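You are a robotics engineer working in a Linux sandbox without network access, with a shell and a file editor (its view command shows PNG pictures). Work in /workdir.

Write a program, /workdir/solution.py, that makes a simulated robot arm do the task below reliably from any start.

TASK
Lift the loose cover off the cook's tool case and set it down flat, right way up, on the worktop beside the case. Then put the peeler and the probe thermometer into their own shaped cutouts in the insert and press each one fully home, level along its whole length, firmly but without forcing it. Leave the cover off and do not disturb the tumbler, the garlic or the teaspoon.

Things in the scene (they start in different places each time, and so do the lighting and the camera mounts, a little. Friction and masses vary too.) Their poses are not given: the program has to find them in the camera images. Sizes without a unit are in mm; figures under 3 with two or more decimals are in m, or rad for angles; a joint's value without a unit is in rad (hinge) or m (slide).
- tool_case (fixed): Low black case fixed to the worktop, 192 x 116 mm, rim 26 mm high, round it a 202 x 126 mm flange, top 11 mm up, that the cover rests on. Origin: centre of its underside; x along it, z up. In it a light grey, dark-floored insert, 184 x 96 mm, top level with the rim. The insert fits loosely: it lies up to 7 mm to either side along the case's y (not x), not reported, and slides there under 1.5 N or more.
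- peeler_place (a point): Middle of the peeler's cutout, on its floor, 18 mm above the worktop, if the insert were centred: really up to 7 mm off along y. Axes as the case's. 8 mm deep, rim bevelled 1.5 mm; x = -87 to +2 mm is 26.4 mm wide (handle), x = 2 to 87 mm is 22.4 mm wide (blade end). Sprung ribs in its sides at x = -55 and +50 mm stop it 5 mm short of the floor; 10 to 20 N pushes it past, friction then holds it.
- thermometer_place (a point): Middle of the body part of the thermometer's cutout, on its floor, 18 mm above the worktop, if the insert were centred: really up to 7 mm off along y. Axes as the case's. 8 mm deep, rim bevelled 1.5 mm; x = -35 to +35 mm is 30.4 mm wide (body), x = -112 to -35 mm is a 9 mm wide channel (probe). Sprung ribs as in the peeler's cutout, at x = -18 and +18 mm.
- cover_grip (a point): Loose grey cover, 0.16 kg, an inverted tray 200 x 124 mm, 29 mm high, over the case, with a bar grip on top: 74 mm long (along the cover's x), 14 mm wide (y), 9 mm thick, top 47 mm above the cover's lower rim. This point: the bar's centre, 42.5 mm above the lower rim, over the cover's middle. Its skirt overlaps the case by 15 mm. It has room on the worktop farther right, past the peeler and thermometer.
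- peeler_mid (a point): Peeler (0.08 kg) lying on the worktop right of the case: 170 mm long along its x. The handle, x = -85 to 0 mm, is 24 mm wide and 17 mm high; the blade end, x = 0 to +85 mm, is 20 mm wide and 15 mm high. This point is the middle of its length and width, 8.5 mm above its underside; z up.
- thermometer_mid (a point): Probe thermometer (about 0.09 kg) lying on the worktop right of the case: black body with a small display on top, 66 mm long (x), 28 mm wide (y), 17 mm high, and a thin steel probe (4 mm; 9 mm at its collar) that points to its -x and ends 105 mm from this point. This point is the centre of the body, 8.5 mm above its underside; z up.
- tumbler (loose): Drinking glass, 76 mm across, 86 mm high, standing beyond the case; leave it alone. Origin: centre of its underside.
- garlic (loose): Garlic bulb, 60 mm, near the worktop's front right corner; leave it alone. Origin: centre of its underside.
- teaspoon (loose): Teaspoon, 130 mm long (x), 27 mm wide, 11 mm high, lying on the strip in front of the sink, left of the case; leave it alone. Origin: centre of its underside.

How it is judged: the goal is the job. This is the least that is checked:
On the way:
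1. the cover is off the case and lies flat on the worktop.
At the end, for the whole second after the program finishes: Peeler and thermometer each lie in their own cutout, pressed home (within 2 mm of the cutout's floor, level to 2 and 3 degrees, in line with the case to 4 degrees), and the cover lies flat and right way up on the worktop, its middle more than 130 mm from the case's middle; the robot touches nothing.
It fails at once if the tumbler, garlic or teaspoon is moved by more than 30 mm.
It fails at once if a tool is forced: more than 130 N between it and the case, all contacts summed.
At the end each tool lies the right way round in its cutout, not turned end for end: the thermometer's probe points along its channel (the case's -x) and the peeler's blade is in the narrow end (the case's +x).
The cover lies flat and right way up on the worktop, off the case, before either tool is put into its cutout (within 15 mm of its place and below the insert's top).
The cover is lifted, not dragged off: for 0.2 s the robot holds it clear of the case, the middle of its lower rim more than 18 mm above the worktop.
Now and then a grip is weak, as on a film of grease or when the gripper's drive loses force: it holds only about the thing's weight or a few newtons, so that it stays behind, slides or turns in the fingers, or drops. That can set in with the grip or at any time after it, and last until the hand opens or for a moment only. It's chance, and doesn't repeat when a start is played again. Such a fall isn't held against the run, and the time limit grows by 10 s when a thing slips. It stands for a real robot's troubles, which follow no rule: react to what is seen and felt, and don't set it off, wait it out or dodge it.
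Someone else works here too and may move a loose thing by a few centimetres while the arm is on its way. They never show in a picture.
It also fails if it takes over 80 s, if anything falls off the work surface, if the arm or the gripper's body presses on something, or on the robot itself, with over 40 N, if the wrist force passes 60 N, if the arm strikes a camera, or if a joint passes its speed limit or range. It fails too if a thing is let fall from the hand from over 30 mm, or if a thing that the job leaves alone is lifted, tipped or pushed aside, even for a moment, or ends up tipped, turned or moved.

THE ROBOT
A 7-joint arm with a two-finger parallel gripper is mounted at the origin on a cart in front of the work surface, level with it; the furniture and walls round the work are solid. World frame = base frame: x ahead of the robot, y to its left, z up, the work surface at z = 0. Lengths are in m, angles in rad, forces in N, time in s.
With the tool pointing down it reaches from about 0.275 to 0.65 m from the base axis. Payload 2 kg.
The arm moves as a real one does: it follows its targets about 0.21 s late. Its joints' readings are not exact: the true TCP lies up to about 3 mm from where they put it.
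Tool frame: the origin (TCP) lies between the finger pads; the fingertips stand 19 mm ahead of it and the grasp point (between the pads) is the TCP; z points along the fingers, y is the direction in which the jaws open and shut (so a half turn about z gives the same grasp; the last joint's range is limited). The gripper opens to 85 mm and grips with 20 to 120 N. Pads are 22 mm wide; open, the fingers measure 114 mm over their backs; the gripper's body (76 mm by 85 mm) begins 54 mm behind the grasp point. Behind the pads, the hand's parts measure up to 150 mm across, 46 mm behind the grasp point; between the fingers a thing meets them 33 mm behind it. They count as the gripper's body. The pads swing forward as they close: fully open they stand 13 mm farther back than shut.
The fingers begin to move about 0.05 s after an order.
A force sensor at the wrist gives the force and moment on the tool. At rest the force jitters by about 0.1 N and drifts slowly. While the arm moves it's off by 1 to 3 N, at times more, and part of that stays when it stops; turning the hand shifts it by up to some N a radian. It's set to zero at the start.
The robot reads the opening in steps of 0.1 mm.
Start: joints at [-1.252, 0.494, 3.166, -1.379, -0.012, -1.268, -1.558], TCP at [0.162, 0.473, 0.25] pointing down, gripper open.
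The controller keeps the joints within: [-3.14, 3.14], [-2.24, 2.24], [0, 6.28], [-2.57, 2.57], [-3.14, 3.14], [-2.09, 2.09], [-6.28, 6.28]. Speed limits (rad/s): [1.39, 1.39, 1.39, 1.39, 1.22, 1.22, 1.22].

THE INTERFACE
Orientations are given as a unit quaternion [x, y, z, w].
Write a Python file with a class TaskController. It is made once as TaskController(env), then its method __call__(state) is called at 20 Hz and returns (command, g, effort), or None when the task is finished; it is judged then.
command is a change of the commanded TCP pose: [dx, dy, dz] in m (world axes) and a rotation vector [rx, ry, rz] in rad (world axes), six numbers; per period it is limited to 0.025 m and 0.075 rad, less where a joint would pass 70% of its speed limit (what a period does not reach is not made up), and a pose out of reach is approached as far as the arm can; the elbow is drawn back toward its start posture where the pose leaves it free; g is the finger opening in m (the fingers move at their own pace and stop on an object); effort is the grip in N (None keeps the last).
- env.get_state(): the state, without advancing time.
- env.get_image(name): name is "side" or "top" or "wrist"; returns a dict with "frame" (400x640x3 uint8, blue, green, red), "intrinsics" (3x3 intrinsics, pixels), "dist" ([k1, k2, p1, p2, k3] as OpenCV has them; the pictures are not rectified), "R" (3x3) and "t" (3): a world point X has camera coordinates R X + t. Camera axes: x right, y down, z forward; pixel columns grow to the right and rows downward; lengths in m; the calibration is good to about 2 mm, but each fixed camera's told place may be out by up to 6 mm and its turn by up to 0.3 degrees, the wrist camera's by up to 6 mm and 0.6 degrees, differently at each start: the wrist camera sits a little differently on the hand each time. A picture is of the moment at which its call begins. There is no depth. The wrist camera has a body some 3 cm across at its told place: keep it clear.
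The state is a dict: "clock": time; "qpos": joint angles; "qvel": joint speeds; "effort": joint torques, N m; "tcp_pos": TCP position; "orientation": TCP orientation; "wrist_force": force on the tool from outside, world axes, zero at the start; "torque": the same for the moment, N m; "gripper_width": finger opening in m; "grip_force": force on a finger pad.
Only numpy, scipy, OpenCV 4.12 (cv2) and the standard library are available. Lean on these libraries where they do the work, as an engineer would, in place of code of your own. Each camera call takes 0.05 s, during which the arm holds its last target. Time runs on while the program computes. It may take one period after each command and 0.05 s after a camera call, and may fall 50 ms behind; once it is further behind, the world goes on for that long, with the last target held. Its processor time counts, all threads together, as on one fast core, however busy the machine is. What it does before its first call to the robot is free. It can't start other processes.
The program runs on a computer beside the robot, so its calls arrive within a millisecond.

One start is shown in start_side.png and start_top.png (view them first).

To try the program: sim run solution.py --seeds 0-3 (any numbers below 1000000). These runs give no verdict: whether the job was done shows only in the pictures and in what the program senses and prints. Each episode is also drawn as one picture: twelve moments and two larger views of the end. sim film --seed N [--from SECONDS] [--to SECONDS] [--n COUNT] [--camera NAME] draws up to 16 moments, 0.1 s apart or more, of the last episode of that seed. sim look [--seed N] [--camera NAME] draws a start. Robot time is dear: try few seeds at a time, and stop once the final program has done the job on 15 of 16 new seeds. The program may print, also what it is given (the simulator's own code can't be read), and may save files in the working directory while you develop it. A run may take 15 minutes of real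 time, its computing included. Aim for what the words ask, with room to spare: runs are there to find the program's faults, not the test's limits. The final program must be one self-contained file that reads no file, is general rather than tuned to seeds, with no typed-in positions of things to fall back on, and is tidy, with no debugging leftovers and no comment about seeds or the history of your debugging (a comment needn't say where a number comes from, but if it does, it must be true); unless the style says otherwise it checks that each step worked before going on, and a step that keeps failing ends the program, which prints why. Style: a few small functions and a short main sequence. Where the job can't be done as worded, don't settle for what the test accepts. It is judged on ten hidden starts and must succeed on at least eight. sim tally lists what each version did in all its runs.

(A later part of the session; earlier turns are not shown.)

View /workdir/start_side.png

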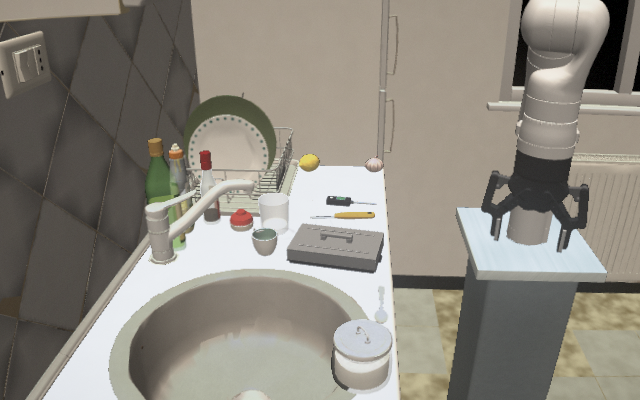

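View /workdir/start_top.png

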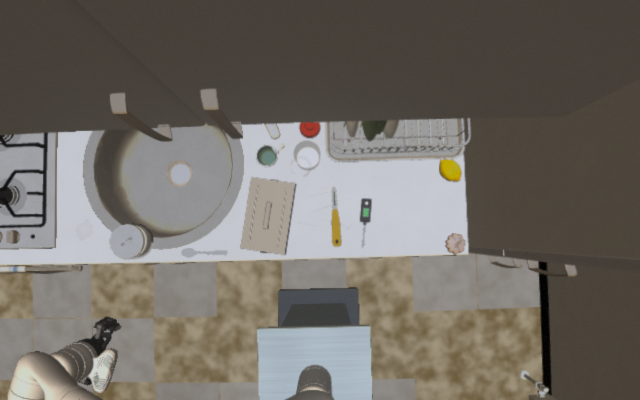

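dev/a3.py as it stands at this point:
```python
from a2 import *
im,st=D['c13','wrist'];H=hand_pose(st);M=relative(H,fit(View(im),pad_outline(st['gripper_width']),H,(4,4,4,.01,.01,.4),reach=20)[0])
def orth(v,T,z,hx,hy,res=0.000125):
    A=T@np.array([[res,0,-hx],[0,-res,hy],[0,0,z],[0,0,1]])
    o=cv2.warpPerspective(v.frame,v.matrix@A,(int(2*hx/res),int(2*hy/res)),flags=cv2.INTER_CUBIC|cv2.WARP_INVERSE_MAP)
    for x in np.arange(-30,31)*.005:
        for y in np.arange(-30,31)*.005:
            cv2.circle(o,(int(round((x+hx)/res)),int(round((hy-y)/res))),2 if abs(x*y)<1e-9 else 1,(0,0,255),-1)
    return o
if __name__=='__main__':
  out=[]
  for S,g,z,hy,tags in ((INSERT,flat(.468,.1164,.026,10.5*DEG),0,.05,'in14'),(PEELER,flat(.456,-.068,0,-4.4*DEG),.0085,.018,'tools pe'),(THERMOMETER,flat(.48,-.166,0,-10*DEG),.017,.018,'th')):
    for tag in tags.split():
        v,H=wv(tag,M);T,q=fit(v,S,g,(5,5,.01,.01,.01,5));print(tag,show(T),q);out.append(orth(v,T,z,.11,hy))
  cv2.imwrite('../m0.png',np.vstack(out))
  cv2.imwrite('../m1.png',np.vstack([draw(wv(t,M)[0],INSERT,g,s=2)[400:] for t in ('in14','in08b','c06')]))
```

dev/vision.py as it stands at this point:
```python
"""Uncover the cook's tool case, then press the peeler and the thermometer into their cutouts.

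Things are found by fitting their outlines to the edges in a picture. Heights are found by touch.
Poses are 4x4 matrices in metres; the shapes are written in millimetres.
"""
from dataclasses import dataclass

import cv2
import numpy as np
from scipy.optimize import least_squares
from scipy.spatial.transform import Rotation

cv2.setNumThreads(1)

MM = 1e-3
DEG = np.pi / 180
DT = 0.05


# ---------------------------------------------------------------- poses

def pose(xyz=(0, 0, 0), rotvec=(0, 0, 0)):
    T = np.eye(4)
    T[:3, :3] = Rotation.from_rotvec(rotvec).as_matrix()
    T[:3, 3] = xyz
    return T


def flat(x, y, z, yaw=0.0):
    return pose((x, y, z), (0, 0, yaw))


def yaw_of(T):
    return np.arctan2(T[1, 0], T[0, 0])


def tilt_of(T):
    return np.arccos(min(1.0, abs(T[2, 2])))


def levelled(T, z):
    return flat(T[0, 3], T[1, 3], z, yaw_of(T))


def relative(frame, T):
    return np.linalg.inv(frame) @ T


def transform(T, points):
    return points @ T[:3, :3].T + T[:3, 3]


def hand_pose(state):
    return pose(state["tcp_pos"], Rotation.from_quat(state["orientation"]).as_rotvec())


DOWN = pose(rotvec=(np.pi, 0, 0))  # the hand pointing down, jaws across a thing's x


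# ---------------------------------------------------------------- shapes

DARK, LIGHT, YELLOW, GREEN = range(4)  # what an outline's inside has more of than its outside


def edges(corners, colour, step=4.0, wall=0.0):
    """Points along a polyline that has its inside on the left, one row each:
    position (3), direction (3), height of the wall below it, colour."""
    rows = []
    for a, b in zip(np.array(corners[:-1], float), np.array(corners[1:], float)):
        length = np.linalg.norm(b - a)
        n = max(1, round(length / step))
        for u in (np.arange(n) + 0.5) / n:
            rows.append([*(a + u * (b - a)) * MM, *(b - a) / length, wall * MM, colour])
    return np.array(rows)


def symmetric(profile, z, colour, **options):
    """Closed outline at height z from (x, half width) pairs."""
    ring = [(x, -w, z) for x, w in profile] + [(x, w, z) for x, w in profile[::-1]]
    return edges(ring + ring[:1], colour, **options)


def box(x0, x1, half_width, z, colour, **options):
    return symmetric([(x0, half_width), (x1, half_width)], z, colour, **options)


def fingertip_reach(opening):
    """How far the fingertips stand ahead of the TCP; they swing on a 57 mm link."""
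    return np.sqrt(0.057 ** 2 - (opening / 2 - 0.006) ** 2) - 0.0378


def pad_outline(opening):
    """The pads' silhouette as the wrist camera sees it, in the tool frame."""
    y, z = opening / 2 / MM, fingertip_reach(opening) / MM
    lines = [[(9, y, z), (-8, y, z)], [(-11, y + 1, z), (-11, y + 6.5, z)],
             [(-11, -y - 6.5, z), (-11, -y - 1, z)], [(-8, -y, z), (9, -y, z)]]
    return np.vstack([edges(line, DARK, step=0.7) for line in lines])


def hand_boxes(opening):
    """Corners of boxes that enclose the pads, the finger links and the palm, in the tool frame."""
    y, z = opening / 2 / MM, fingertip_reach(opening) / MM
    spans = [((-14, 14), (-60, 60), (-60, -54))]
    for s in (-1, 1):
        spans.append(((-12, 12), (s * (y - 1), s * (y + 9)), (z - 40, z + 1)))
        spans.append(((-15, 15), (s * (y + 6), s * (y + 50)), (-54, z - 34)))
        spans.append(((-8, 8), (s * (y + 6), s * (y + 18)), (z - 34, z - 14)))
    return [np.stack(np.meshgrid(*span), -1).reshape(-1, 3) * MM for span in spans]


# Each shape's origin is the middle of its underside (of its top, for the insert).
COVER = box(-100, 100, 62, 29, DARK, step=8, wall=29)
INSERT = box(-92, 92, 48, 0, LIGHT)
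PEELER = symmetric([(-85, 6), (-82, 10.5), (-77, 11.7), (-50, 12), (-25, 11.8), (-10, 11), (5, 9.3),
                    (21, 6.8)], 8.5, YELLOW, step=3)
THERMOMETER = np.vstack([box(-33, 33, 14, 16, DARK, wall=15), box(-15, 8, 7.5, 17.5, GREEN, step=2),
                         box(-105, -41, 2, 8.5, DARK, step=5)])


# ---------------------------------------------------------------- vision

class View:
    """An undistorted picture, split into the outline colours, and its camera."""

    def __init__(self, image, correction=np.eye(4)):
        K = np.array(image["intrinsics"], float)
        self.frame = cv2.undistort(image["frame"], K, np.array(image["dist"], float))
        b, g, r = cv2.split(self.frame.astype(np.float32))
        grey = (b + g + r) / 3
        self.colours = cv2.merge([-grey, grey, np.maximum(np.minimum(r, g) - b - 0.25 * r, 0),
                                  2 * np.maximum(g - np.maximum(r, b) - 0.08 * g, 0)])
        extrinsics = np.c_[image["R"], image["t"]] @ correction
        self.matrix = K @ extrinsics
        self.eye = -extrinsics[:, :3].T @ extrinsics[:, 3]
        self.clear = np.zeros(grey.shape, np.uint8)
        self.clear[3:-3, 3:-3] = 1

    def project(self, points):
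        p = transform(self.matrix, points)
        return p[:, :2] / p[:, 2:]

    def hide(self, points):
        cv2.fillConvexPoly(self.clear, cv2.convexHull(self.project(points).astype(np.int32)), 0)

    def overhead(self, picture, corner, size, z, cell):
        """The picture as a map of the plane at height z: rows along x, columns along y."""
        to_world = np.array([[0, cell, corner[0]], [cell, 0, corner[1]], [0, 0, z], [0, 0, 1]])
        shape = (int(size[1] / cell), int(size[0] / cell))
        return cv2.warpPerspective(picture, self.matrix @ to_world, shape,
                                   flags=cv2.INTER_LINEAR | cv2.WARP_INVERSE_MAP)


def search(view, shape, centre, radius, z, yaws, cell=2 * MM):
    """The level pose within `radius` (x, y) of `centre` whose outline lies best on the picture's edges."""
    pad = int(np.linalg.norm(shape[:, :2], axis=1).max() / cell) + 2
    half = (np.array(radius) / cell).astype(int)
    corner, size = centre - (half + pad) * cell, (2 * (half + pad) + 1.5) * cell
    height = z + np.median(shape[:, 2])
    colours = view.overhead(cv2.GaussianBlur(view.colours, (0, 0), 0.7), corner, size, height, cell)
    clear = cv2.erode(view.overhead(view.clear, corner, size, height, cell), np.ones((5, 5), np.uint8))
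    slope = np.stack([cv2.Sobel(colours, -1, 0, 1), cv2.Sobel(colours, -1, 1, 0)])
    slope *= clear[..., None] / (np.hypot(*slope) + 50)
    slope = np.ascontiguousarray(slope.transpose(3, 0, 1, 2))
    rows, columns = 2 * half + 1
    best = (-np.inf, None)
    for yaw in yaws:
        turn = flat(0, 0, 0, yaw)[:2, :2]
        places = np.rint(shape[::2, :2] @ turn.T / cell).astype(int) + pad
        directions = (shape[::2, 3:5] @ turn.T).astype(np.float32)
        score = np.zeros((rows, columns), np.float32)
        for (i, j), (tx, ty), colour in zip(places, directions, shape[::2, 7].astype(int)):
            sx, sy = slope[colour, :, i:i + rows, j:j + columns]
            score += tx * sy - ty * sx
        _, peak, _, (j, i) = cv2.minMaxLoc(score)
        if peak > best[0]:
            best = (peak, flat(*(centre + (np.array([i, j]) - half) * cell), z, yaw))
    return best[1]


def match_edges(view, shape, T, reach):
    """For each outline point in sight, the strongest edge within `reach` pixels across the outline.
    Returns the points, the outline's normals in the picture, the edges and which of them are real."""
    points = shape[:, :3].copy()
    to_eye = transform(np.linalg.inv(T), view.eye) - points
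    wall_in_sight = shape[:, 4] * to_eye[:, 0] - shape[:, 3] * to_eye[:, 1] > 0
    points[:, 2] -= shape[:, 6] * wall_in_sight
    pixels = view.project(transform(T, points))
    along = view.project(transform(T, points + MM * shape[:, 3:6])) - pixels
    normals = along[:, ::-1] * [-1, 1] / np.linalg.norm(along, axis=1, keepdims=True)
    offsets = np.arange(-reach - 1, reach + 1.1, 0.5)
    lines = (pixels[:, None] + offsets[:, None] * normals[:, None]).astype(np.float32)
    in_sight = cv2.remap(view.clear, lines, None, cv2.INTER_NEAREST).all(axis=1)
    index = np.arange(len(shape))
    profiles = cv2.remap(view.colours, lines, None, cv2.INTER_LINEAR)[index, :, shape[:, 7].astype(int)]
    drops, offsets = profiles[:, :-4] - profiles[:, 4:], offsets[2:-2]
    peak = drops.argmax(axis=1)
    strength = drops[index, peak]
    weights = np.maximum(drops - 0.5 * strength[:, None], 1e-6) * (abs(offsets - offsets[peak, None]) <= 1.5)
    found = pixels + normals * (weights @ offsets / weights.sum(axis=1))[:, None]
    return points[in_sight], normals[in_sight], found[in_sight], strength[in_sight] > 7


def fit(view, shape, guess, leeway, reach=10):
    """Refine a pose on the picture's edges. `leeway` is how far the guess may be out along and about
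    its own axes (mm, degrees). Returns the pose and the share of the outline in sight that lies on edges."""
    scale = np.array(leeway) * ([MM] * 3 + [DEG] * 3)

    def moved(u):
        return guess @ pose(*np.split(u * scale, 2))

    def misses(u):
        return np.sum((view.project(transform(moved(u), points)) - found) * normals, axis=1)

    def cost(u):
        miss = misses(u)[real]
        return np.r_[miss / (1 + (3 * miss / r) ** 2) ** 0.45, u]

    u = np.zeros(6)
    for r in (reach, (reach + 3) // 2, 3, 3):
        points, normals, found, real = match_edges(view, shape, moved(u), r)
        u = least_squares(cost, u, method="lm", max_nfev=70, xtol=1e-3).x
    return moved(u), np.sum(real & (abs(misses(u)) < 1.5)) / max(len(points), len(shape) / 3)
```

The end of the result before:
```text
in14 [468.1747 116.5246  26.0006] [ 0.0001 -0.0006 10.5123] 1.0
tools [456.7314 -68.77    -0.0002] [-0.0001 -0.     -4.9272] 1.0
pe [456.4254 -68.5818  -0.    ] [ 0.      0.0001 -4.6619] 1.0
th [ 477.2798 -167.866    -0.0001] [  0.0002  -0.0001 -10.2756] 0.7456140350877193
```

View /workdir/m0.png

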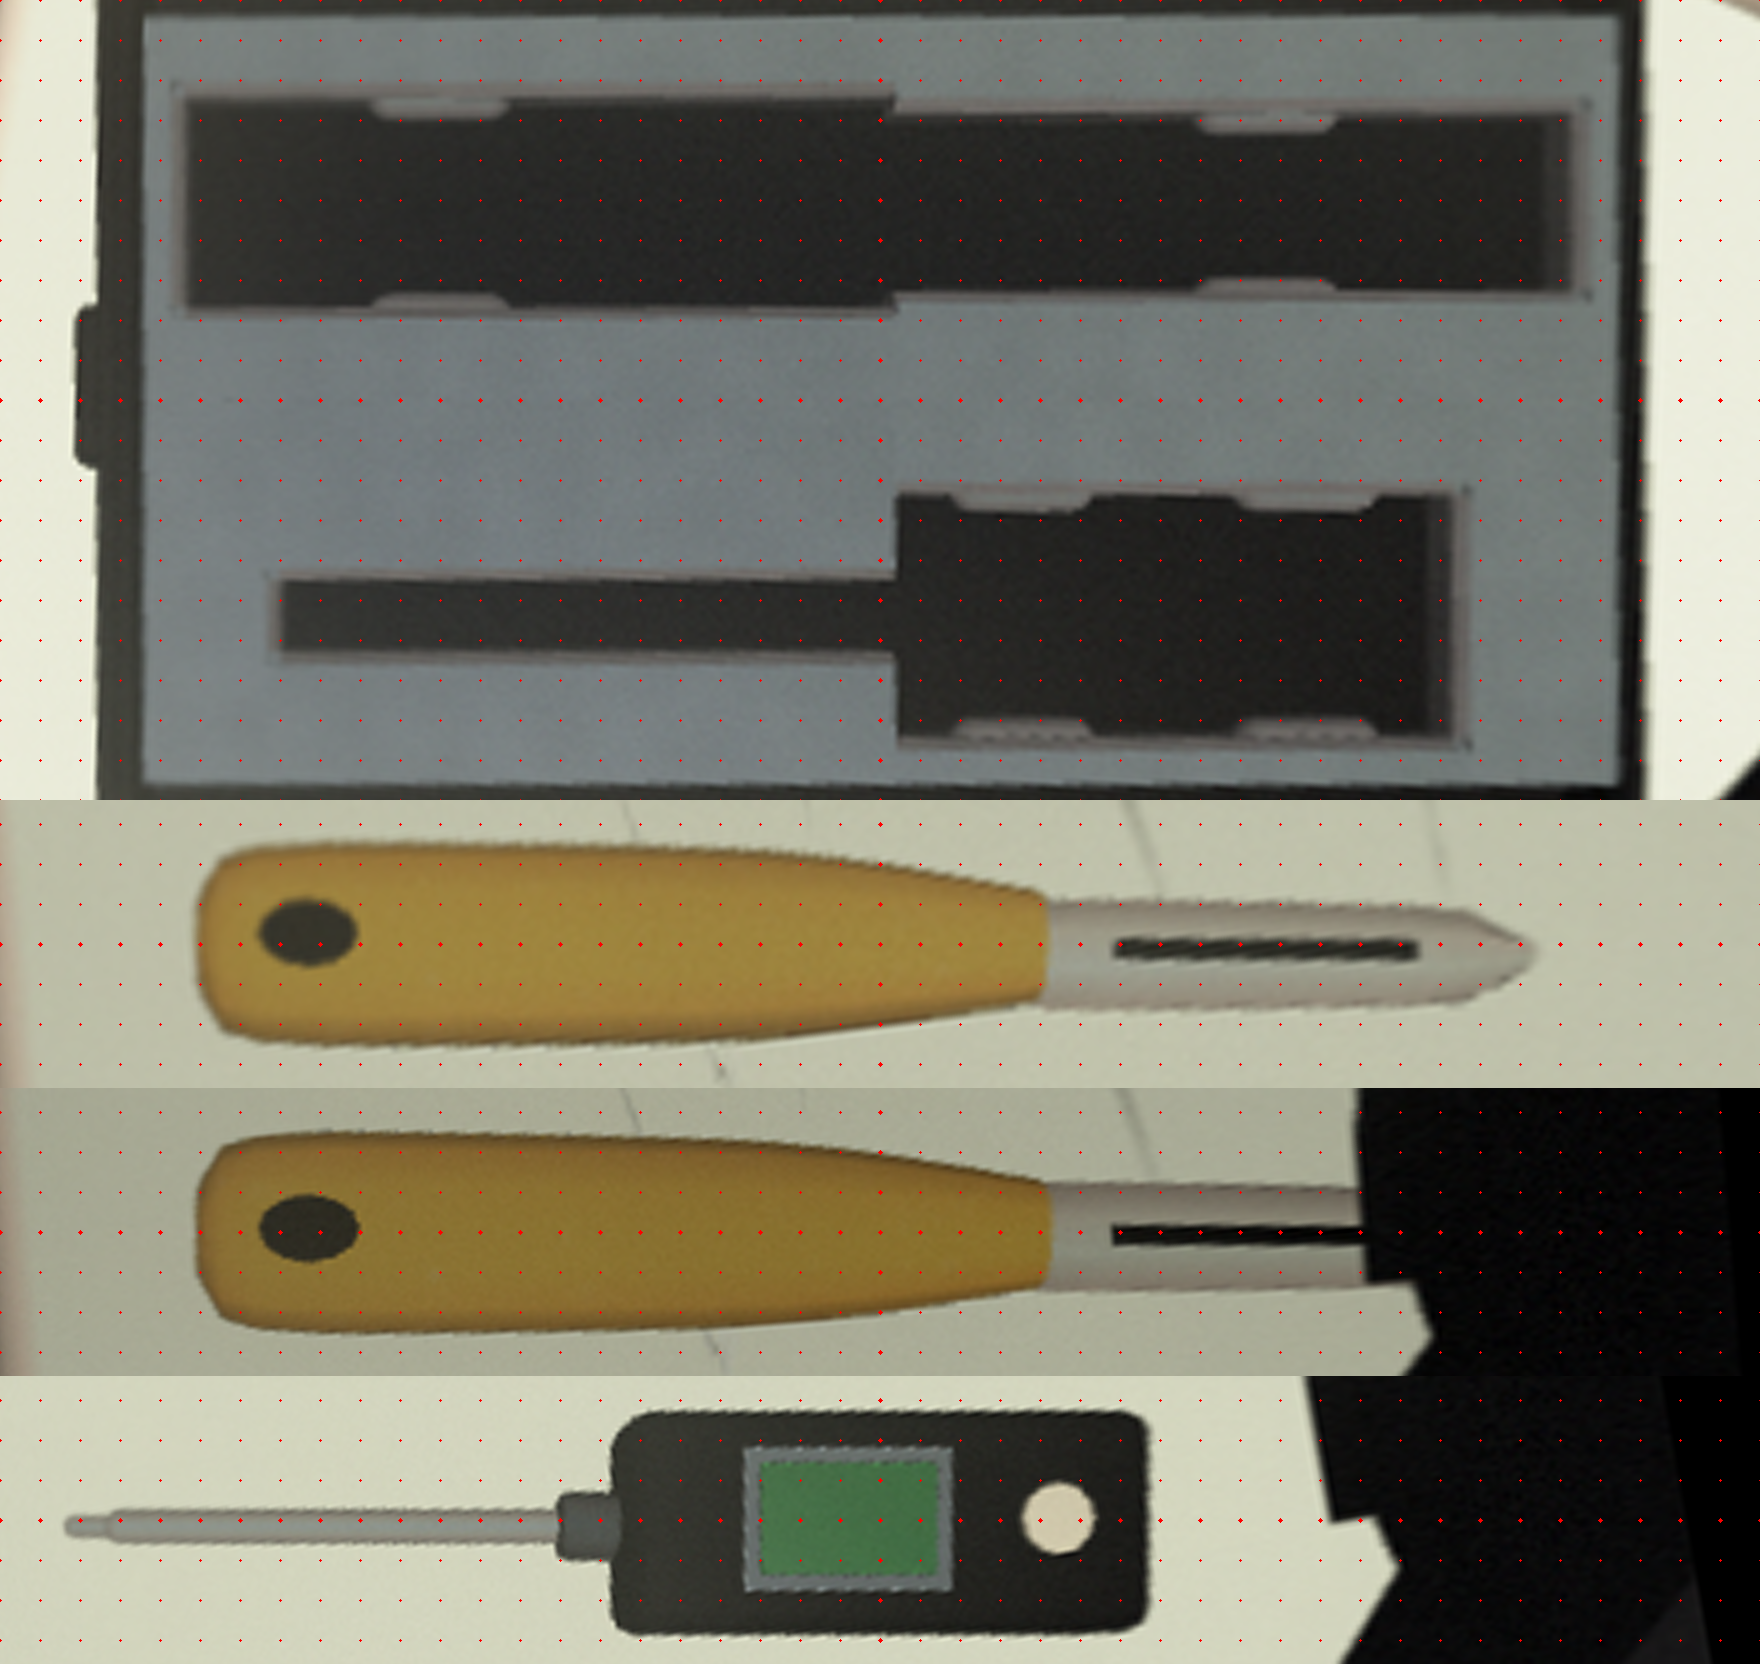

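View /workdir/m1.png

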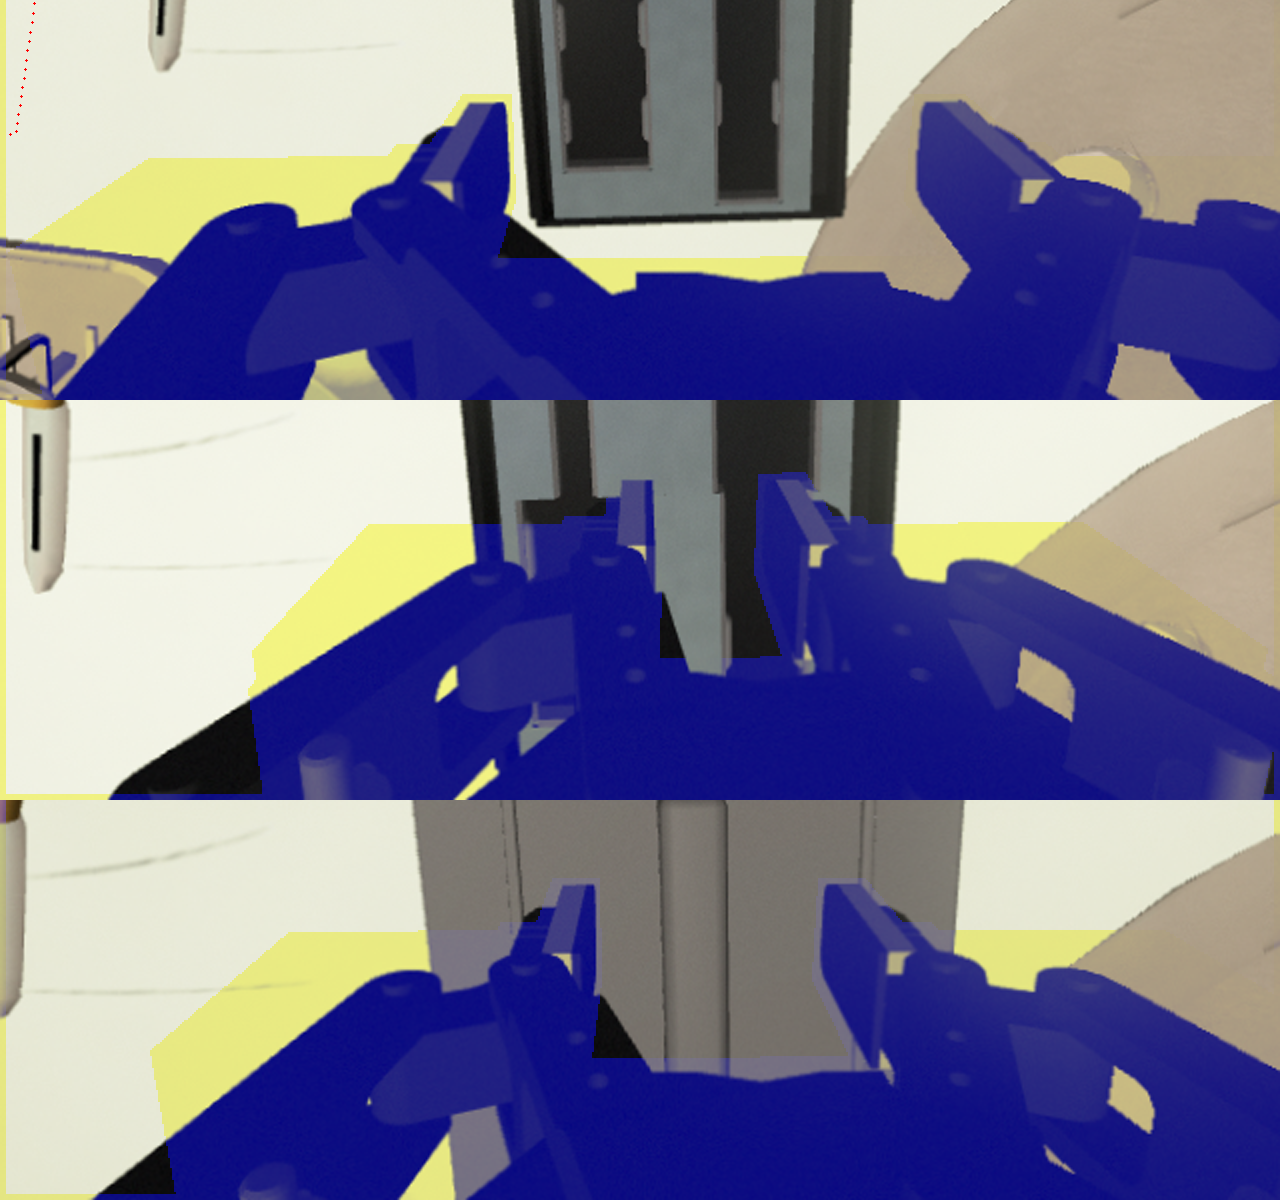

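```bash
cd /workdir/dev; cat > a4.py <<'E'
from a3 import *
def oval(x,rx,ry,z,c):
    a=np.linspace(0,2*np.pi,13); return edges(np.c_[x+rx*np.cos(a),ry*np.sin(a),z+0*a],c)
def multi(S,T,tags,scale):
    vs=[wv(t,M)[0] for t in tags.split()];u=np.zeros(9);c=S[:,:3].mean(0)
    def SS(u):
        s=S.copy();s[:,:2]=c[:2]+(s[:,:2]-c[:2])*(1+u[6:8]*scale[6:8]);return s
    scale=np.array(scale+[0])*([MM]*3+[DEG]*3+[1]*3)
    for r in (4,3,3,3):
        P=lambda u:T@pose(*np.split((u*scale)[:6],2))
        ms=[match_edges(v,SS(u),P(u),r) for v in vs];u0=u.copy()
        def f(u):
            o=[]
            for v,(p,n,fo,re) in zip(vs,ms):
                p=p.copy();p[:,:2]=c[:2]+(p[:,:2]-c[:2])*(1+u[6:8]*scale[6:8])/(1+u0[6:8]*scale[6:8])
                o.append(np.sum((v.project(transform(P(u),p))-fo)*n,1)[re])
            return np.r_[np.concatenate(o),u]
        s=least_squares(f,u,loss='soft_l1',f_scale=.5);u=s.x
    print(show(P(u)),'rel',(u*scale)[:3]*1e3,1+(u*scale)[6:8],np.std(s.fun));return P(u)
e=1e-4
tg='c13 c09 tools pe th in14 in08'
T=multi(PEELER,flat(.4565,-.0686,0,-4.7*DEG),tg,[5,5,5,e,e,5,e,.1])
multi(oval(-72,5.8,4,17,DARK),T,tg,[5,5,5,e,e,e,.2,.2])
multi(box(30,68,1.2,8,DARK),T,tg,[5,5,5,e,e,e,.2,.2])
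tg='c22 tools pe th placed'
T=multi(np.vstack([edges([(-30,-14,16),(30,-14,16)],DARK,wall=15),edges([(30,14,16),(-30,14,16)],DARK,wall=15),edges([(33,-11,16),(33,11,16)],DARK,wall=15),edges([(-33,11,16),(-33,6,16)],DARK,wall=15,step=2),edges([(-33,-6,16),(-33,-11,16)],DARK,wall=15,step=2)]),flat(.4773,-.1679,0,-10.3*DEG),tg,[5,5,5,e,e,5,.1,.1])
multi(box(-15,7.2,7.1,17.5,GREEN,step=2),T,tg,[5,5,5,e,e,e,.2,.2])
multi(oval(22,4.5,4.5,17.5,LIGHT),T,tg,[5,5,5,e,e,e,.2,.2])
multi(box(-104,-41,2,8.5,DARK,step=5),T,tg,[5,5,5,e,e,e,e,.2])
E
python3 a4.py
```

```text
[456.4079 -68.1155   0.5178] [-0.      0.     -3.8791] rel [-0.1315  0.4753  0.5178] [1.     1.0742] 1.3909750600800708
[457.208  -67.8803  -0.6947] [-0.      0.     -3.8791] rel [ 0.7824  0.2888 -1.2124] [1.0431 1.0434] 0.30939511764456085
[457.3182 -69.4033  -2.9664] [-0.      0.     -3.8791] rel [ 0.9953 -1.2233 -3.4842] [1.0118 0.9819] 0.29152916075736146
[ 479.7347 -168.0416   -1.0203] [ -0.     -0.    -10.321] rel [ 2.4208  0.296  -1.0203] [0.9823 0.978 ] 0.6574069575915135
[ 477.6514 -167.6752   -0.578 ] [ -0.      0.    -10.321] rel [-2.1153 -0.0127  0.4423] [0.9856 0.9752] 0.33485684456036946
[ 477.9766 -167.6996   -0.6057] [ -0.     -0.    -10.321] rel [-1.791   0.0215  0.4146] [0.9978 1.0038] 0.3278014639819884
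[ 477.7217 -167.7254   -0.9352] [ -0.     -0.    -10.321] rel [-2.0371 -0.0495  0.0851] [1.     1.2103] 0.4929125082596738
```

```bash
cd /workdir/dev; python3 - <<'E'
s=open('vision.py').read()
a=s.index("        self.colours = ");b=s.index("        extrinsics = ")
s=s[:a]+'''        yellow, green = (np.minimum(r, g) - b) / (r + 10), (g - np.maximum(r, b)) / (g + 30)
        self.colours = cv2.merge([-grey, grey, 200 * np.clip(yellow, 0.2, 0.5), 400 * np.clip(green, 0.06, 0.3)])
'''+s[b:]
open('vision.py','w').write(s)
s=open('a4.py').read()
s=s[:s.index("e=1e-4")]+'''
e=1e-4
tg='c13 c09 tools pe th in14 in08'
T=multi(PEELER,flat(.4565,-.0686,0,-4.7*DEG),tg,[5,5,5,e,e,5,e,.1])
for t in tg.split(): print(t,show(fit(wv(t,M)[0],PEELER,T,(5,5,.01,.01,.01,5))[0]))
tg='tools pe th'
T=multi(PEELER,flat(.4565,-.0686,0,-4.7*DEG),tg,[5,5,5,e,e,5,e,.1])
multi(oval(-72,5.8,4,17,DARK),T,tg,[5,5,5,e,e,e,.2,.2])
multi(box(30,68,1.2,5,DARK),T,tg,[5,5,5,e,e,e,.2,.2])
v=wv('pe',M)[0];cv2.imwrite('../m0.png',np.hstack([draw(wv(t,M)[0],PEELER,T)[:,a:a+500] for t,a in(('pe',800),('th',1300),('in14',0),('tools',950))]))
'''
open('a4.py','w').write(s)
E
python3 a4.py
```

View /workdir/m0.png

```text
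[456.3818 -68.291    0.3215] [-0.      0.     -3.9394] rel [-0.1432  0.2983  0.3215] [1.     1.0905] 1.3212623565492756
c13 [456.3312 -67.2555   0.3215] [-0.0001  0.     -3.8554]
c09 [456.67   -66.419    0.3215] [-0.      0.     -3.2629]
tools [456.6294 -68.8641   0.3214] [ 0.      0.     -4.9546]
pe [456.3217 -68.6425   0.3215] [ 0.      0.0001 -4.6881]
th [455.5716 -68.6953   0.3216] [ 0.0002  0.0001 -6.2495]
in14 [456.2643 -67.3024   0.3215] [-0.0001  0.     -3.8194]
in08 [456.6403 -66.511    0.3215] [-0.      0.     -3.5409]
[456.1803 -68.8684  -0.0712] [ 0.      0.     -5.0913] rel [-0.2966 -0.2937 -0.0712] [1.     1.0306] 0.9897530845454866
[456.8844 -69.2969  -0.943 ] [ 0.      0.     -5.0913] rel [ 0.7393 -0.3643 -0.8718] [1.0506 1.0369] 0.2718446551354034
[457.3817 -68.4499  -0.1671] [ 0.      0.     -5.0913] rel [ 1.1595  0.5235 -0.0959] [1.0168 1.0343] 0.13145120751243344
```

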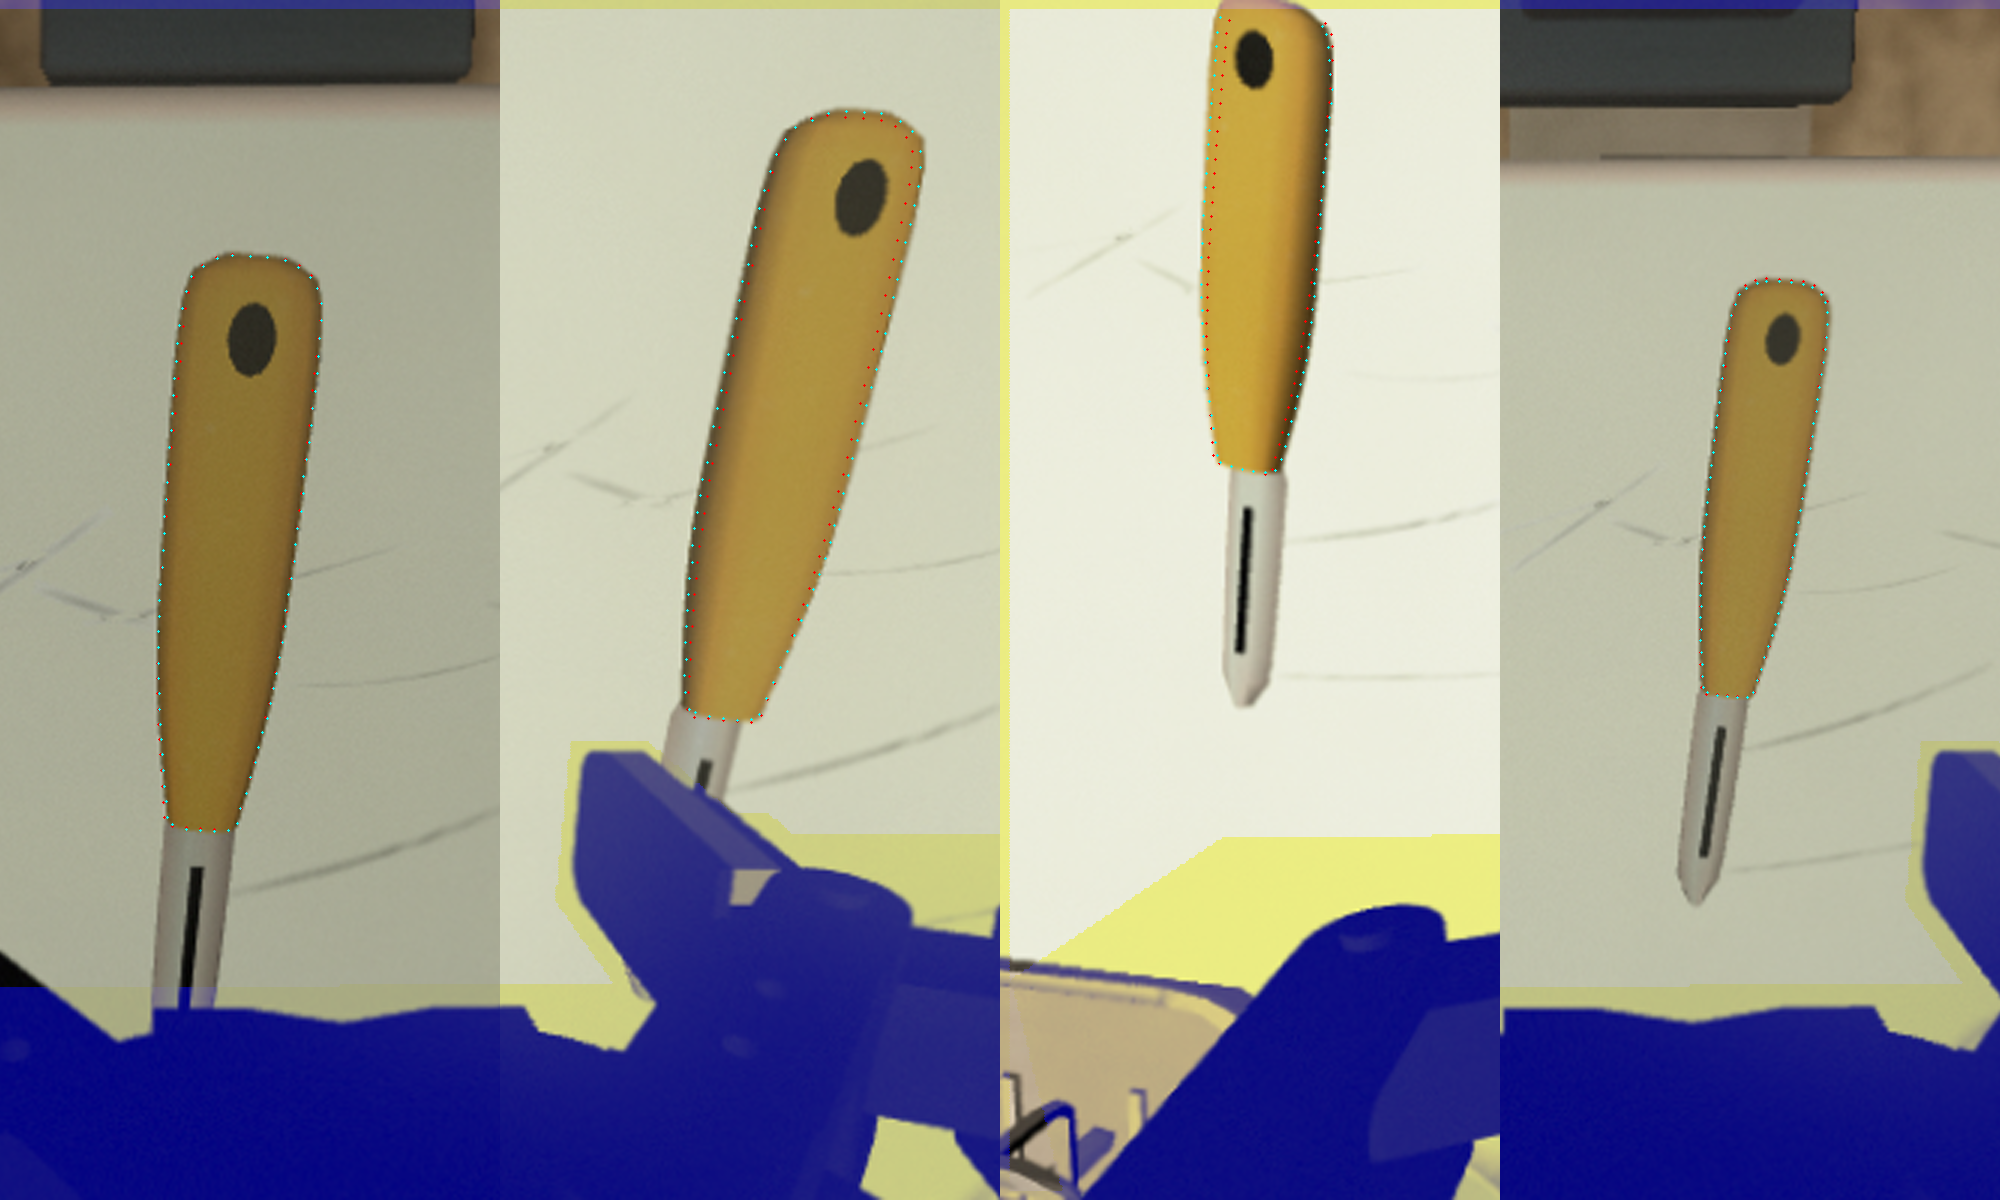

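```bash
cd /workdir/dev; python3 - <<'E'
s=open('vision.py').read()
a=s.index("def symmetric");b=s.index("def fingertip_reach")
s=s[:a]+'''def symmetric(profile, colour, **options):
    """Closed outline from (x, half width, z) stations."""
    ring = [(x, -w, z) for x, w, z in profile] + list(profile[::-1])
    return edges(ring + ring[:1], colour, **options)


def box(x0, x1, half_width, z, colour, **options):
    return symmetric([(x0, half_width, z), (x1, half_width, z)], colour, **options)


def oval(x, rx, ry, z, colour):
    a = np.linspace(0, 2 * np.pi, 13)
    return edges(np.c_[x + rx * np.cos(a), ry * np.sin(a), np.full_like(a, z)], colour)


'''+s[b:]
a=s.index("PEELER = ");b=s.index("# ---------------------------------------------------------------- vision")
s=s[:a]+'''PEELER = np.vstack([
    symmetric([(-85, 5.5, 12), (-82, 10.4, 12.5), (-77, 11.7, 12.5), (-55, 12, 11.5), (-25, 11.7, 10),
               (-10, 10.9, 9), (5, 9.2, 8), (21, 6.6, 7)], YELLOW, step=3, wall=3),  # handle
    oval(-71, 6, 4.1, 16.5, DARK),  # hanging hole
    box(31, 69.5, 1.2, 5, DARK, step=5)])  # slot in the blade
THERMOMETER = np.vstack([
    edges([(-33, -6, 15), (-33, -12, 15), (-31, -14, 15), (31, -14, 15), (33, -12, 15), (33, 12, 15),
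           (31, 14, 15), (-31, 14, 15), (-33, 12, 15), (-33, 6, 15)], DARK, wall=13),  # body
    box(-15, 7, 7, 17.8, GREEN, step=2),  # display
    oval(22, 4.5, 4.5, 17.8, LIGHT),  # button
    box(-96, -41, 2.2, 8.5, DARK, step=5)[:-1]])  # probe


'''+s[b:]
s=s.replace("box(-96, -41, 2.2, 8.5, DARK, step=5)[:-1]])","edges([(-42, 2.2, 8.5), (-96, 2.2, 8.5), (-105, 1.2, 8.5), (-105, -1.2, 8.5), (-96, -2.2, 8.5),\n           (-42, -2.2, 8.5)], DARK, step=5)])")
open('vision.py','w').write(s)
s=open('a4.py').read()
s=s[:s.index("e=1e-4")]+'''
e=1e-4
tg='c13 c09 tools pe th in14 in08'
T=multi(PEELER,flat(.4565,-.0686,0,-4.7*DEG),tg,[5,5,5,e,e,5,e,e])
multi(PEELER[PEELER[:,7]==2],T,tg,[5,5,5,e,5,e,.1,.1])
for t in tg.split(): print(t,show(fit(wv(t,M)[0],PEELER,T,(5,5,.01,.01,.01,5))[0]),'|',*(lambda a:(show(a[0]),a[1]))(fit(wv(t,M)[0],PEELER,T,(5,5,10,5,5,5))))
tg='c22 tools pe th'
T=multi(THERMOMETER,flat(.4775,-.1679,0,-10.3*DEG),tg,[5,5,5,e,e,5,e,e])
for t in tg.split(): print(t,show(fit(wv(t,M)[0],THERMOMETER,T,(5,5,.01,.01,.01,5),4)[0]),'|',*(lambda a:(show(a[0]),a[1]))(fit(wv(t,M)[0],THERMOMETER,T,(5,5,10,5,5,5),4)))
cv2.imwrite('../m0.png',np.hstack([draw(wv(t,M)[0],THERMOMETER,T)[:,a:a+500] for t,a in(('pe',250),('th',800),('tools',600))]))
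'''
open('a4.py','w').write(s)
E
python3 a4.py
```

View /workdir/m0.png

```text
[456.4198 -68.7462  -0.0536] [-0.     -0.     -4.6617] rel [-0.0679 -0.1523 -0.0536] [1. 1.] 0.7763675320367698
[456.6127 -68.8025   0.6424] [-0.046  -1.1302 -4.6615] rel [ 0.1968 -0.0404  0.6961] [0.996  1.0248] 0.6205669851393064
c13 [456.5593 -68.8638  -0.0535] [-0.0002  0.0001 -4.7455] | [456.4034 -68.4296   1.0669] [-2.3448  1.0526 -5.223 ] 0.9797979797979798
c09 [456.5608 -68.8367  -0.0536] [-0.0003  0.     -4.6986] | [456.4964 -69.5876   0.8103] [-8.7351  1.3499 -4.833 ] 0.9239130434782609
tools [456.7373 -68.7573  -0.0538] [-0.     -0.0001 -4.571 ] | [457.0849 -68.2697  -2.186 ] [-0.1231 -2.2718 -5.0576] 1.0
pe [456.4058 -68.686   -0.0535] [-0.    -0.    -4.593] | [456.5018 -68.8952   0.8868] [-1.1741 -0.921  -4.6017] 0.9902912621359223
th [456.1072 -68.337   -0.0535] [ 0.0002  0.     -4.098 ] | [456.145  -68.4891   0.4232] [ 2.6007 -1.1013 -4.8864] 1.0
in14 [456.4616 -68.7804  -0.0536] [-0.0002  0.     -4.7876] | [456.4068 -69.0084   0.1969] [-2.7471  0.1265 -4.6395] 1.0
in08 [456.6281 -68.4487  -0.0537] [-0.      0.     -5.0738] | [455.8423 -67.5928   2.0076] [-3.4783  1.8225 -5.76  ] 0.9104477611940298
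[ 478.371  -167.8155   -0.9914] [ -0.      -0.     -10.2954] rel [ 0.8419  0.2389 -0.9914] [1. 1.] 0.7932003153349738
c22 [ 478.5742 -167.914    -0.9914] [ -0.      -0.     -10.6095] | [ 480.0604 -169.4952   -2.6388] [-0.7566 -3.6233 -8.0539] 0.9583333333333334
tools [ 478.102  -167.6373   -0.9914] [  0.      -0.0001 -10.2553] | [ 479.2736 -167.849    -2.4343] [ 0.3723 -2.3421 -9.9903] 0.9369369369369369
pe [ 477.8718 -167.86     -0.9915] [ -0.     -0.    -10.343] | [ 478.359  -169.0157   -3.6489] [ -0.0122   1.3331 -10.868 ] 0.9090909090909091
th [ 477.5519 -167.6617   -0.9913] [ -0.      -0.0001 -10.2631] | [ 478.0936 -167.7606   -1.2318] [ -0.2939  -1.6797 -10.4403] 0.9008264462809917
```

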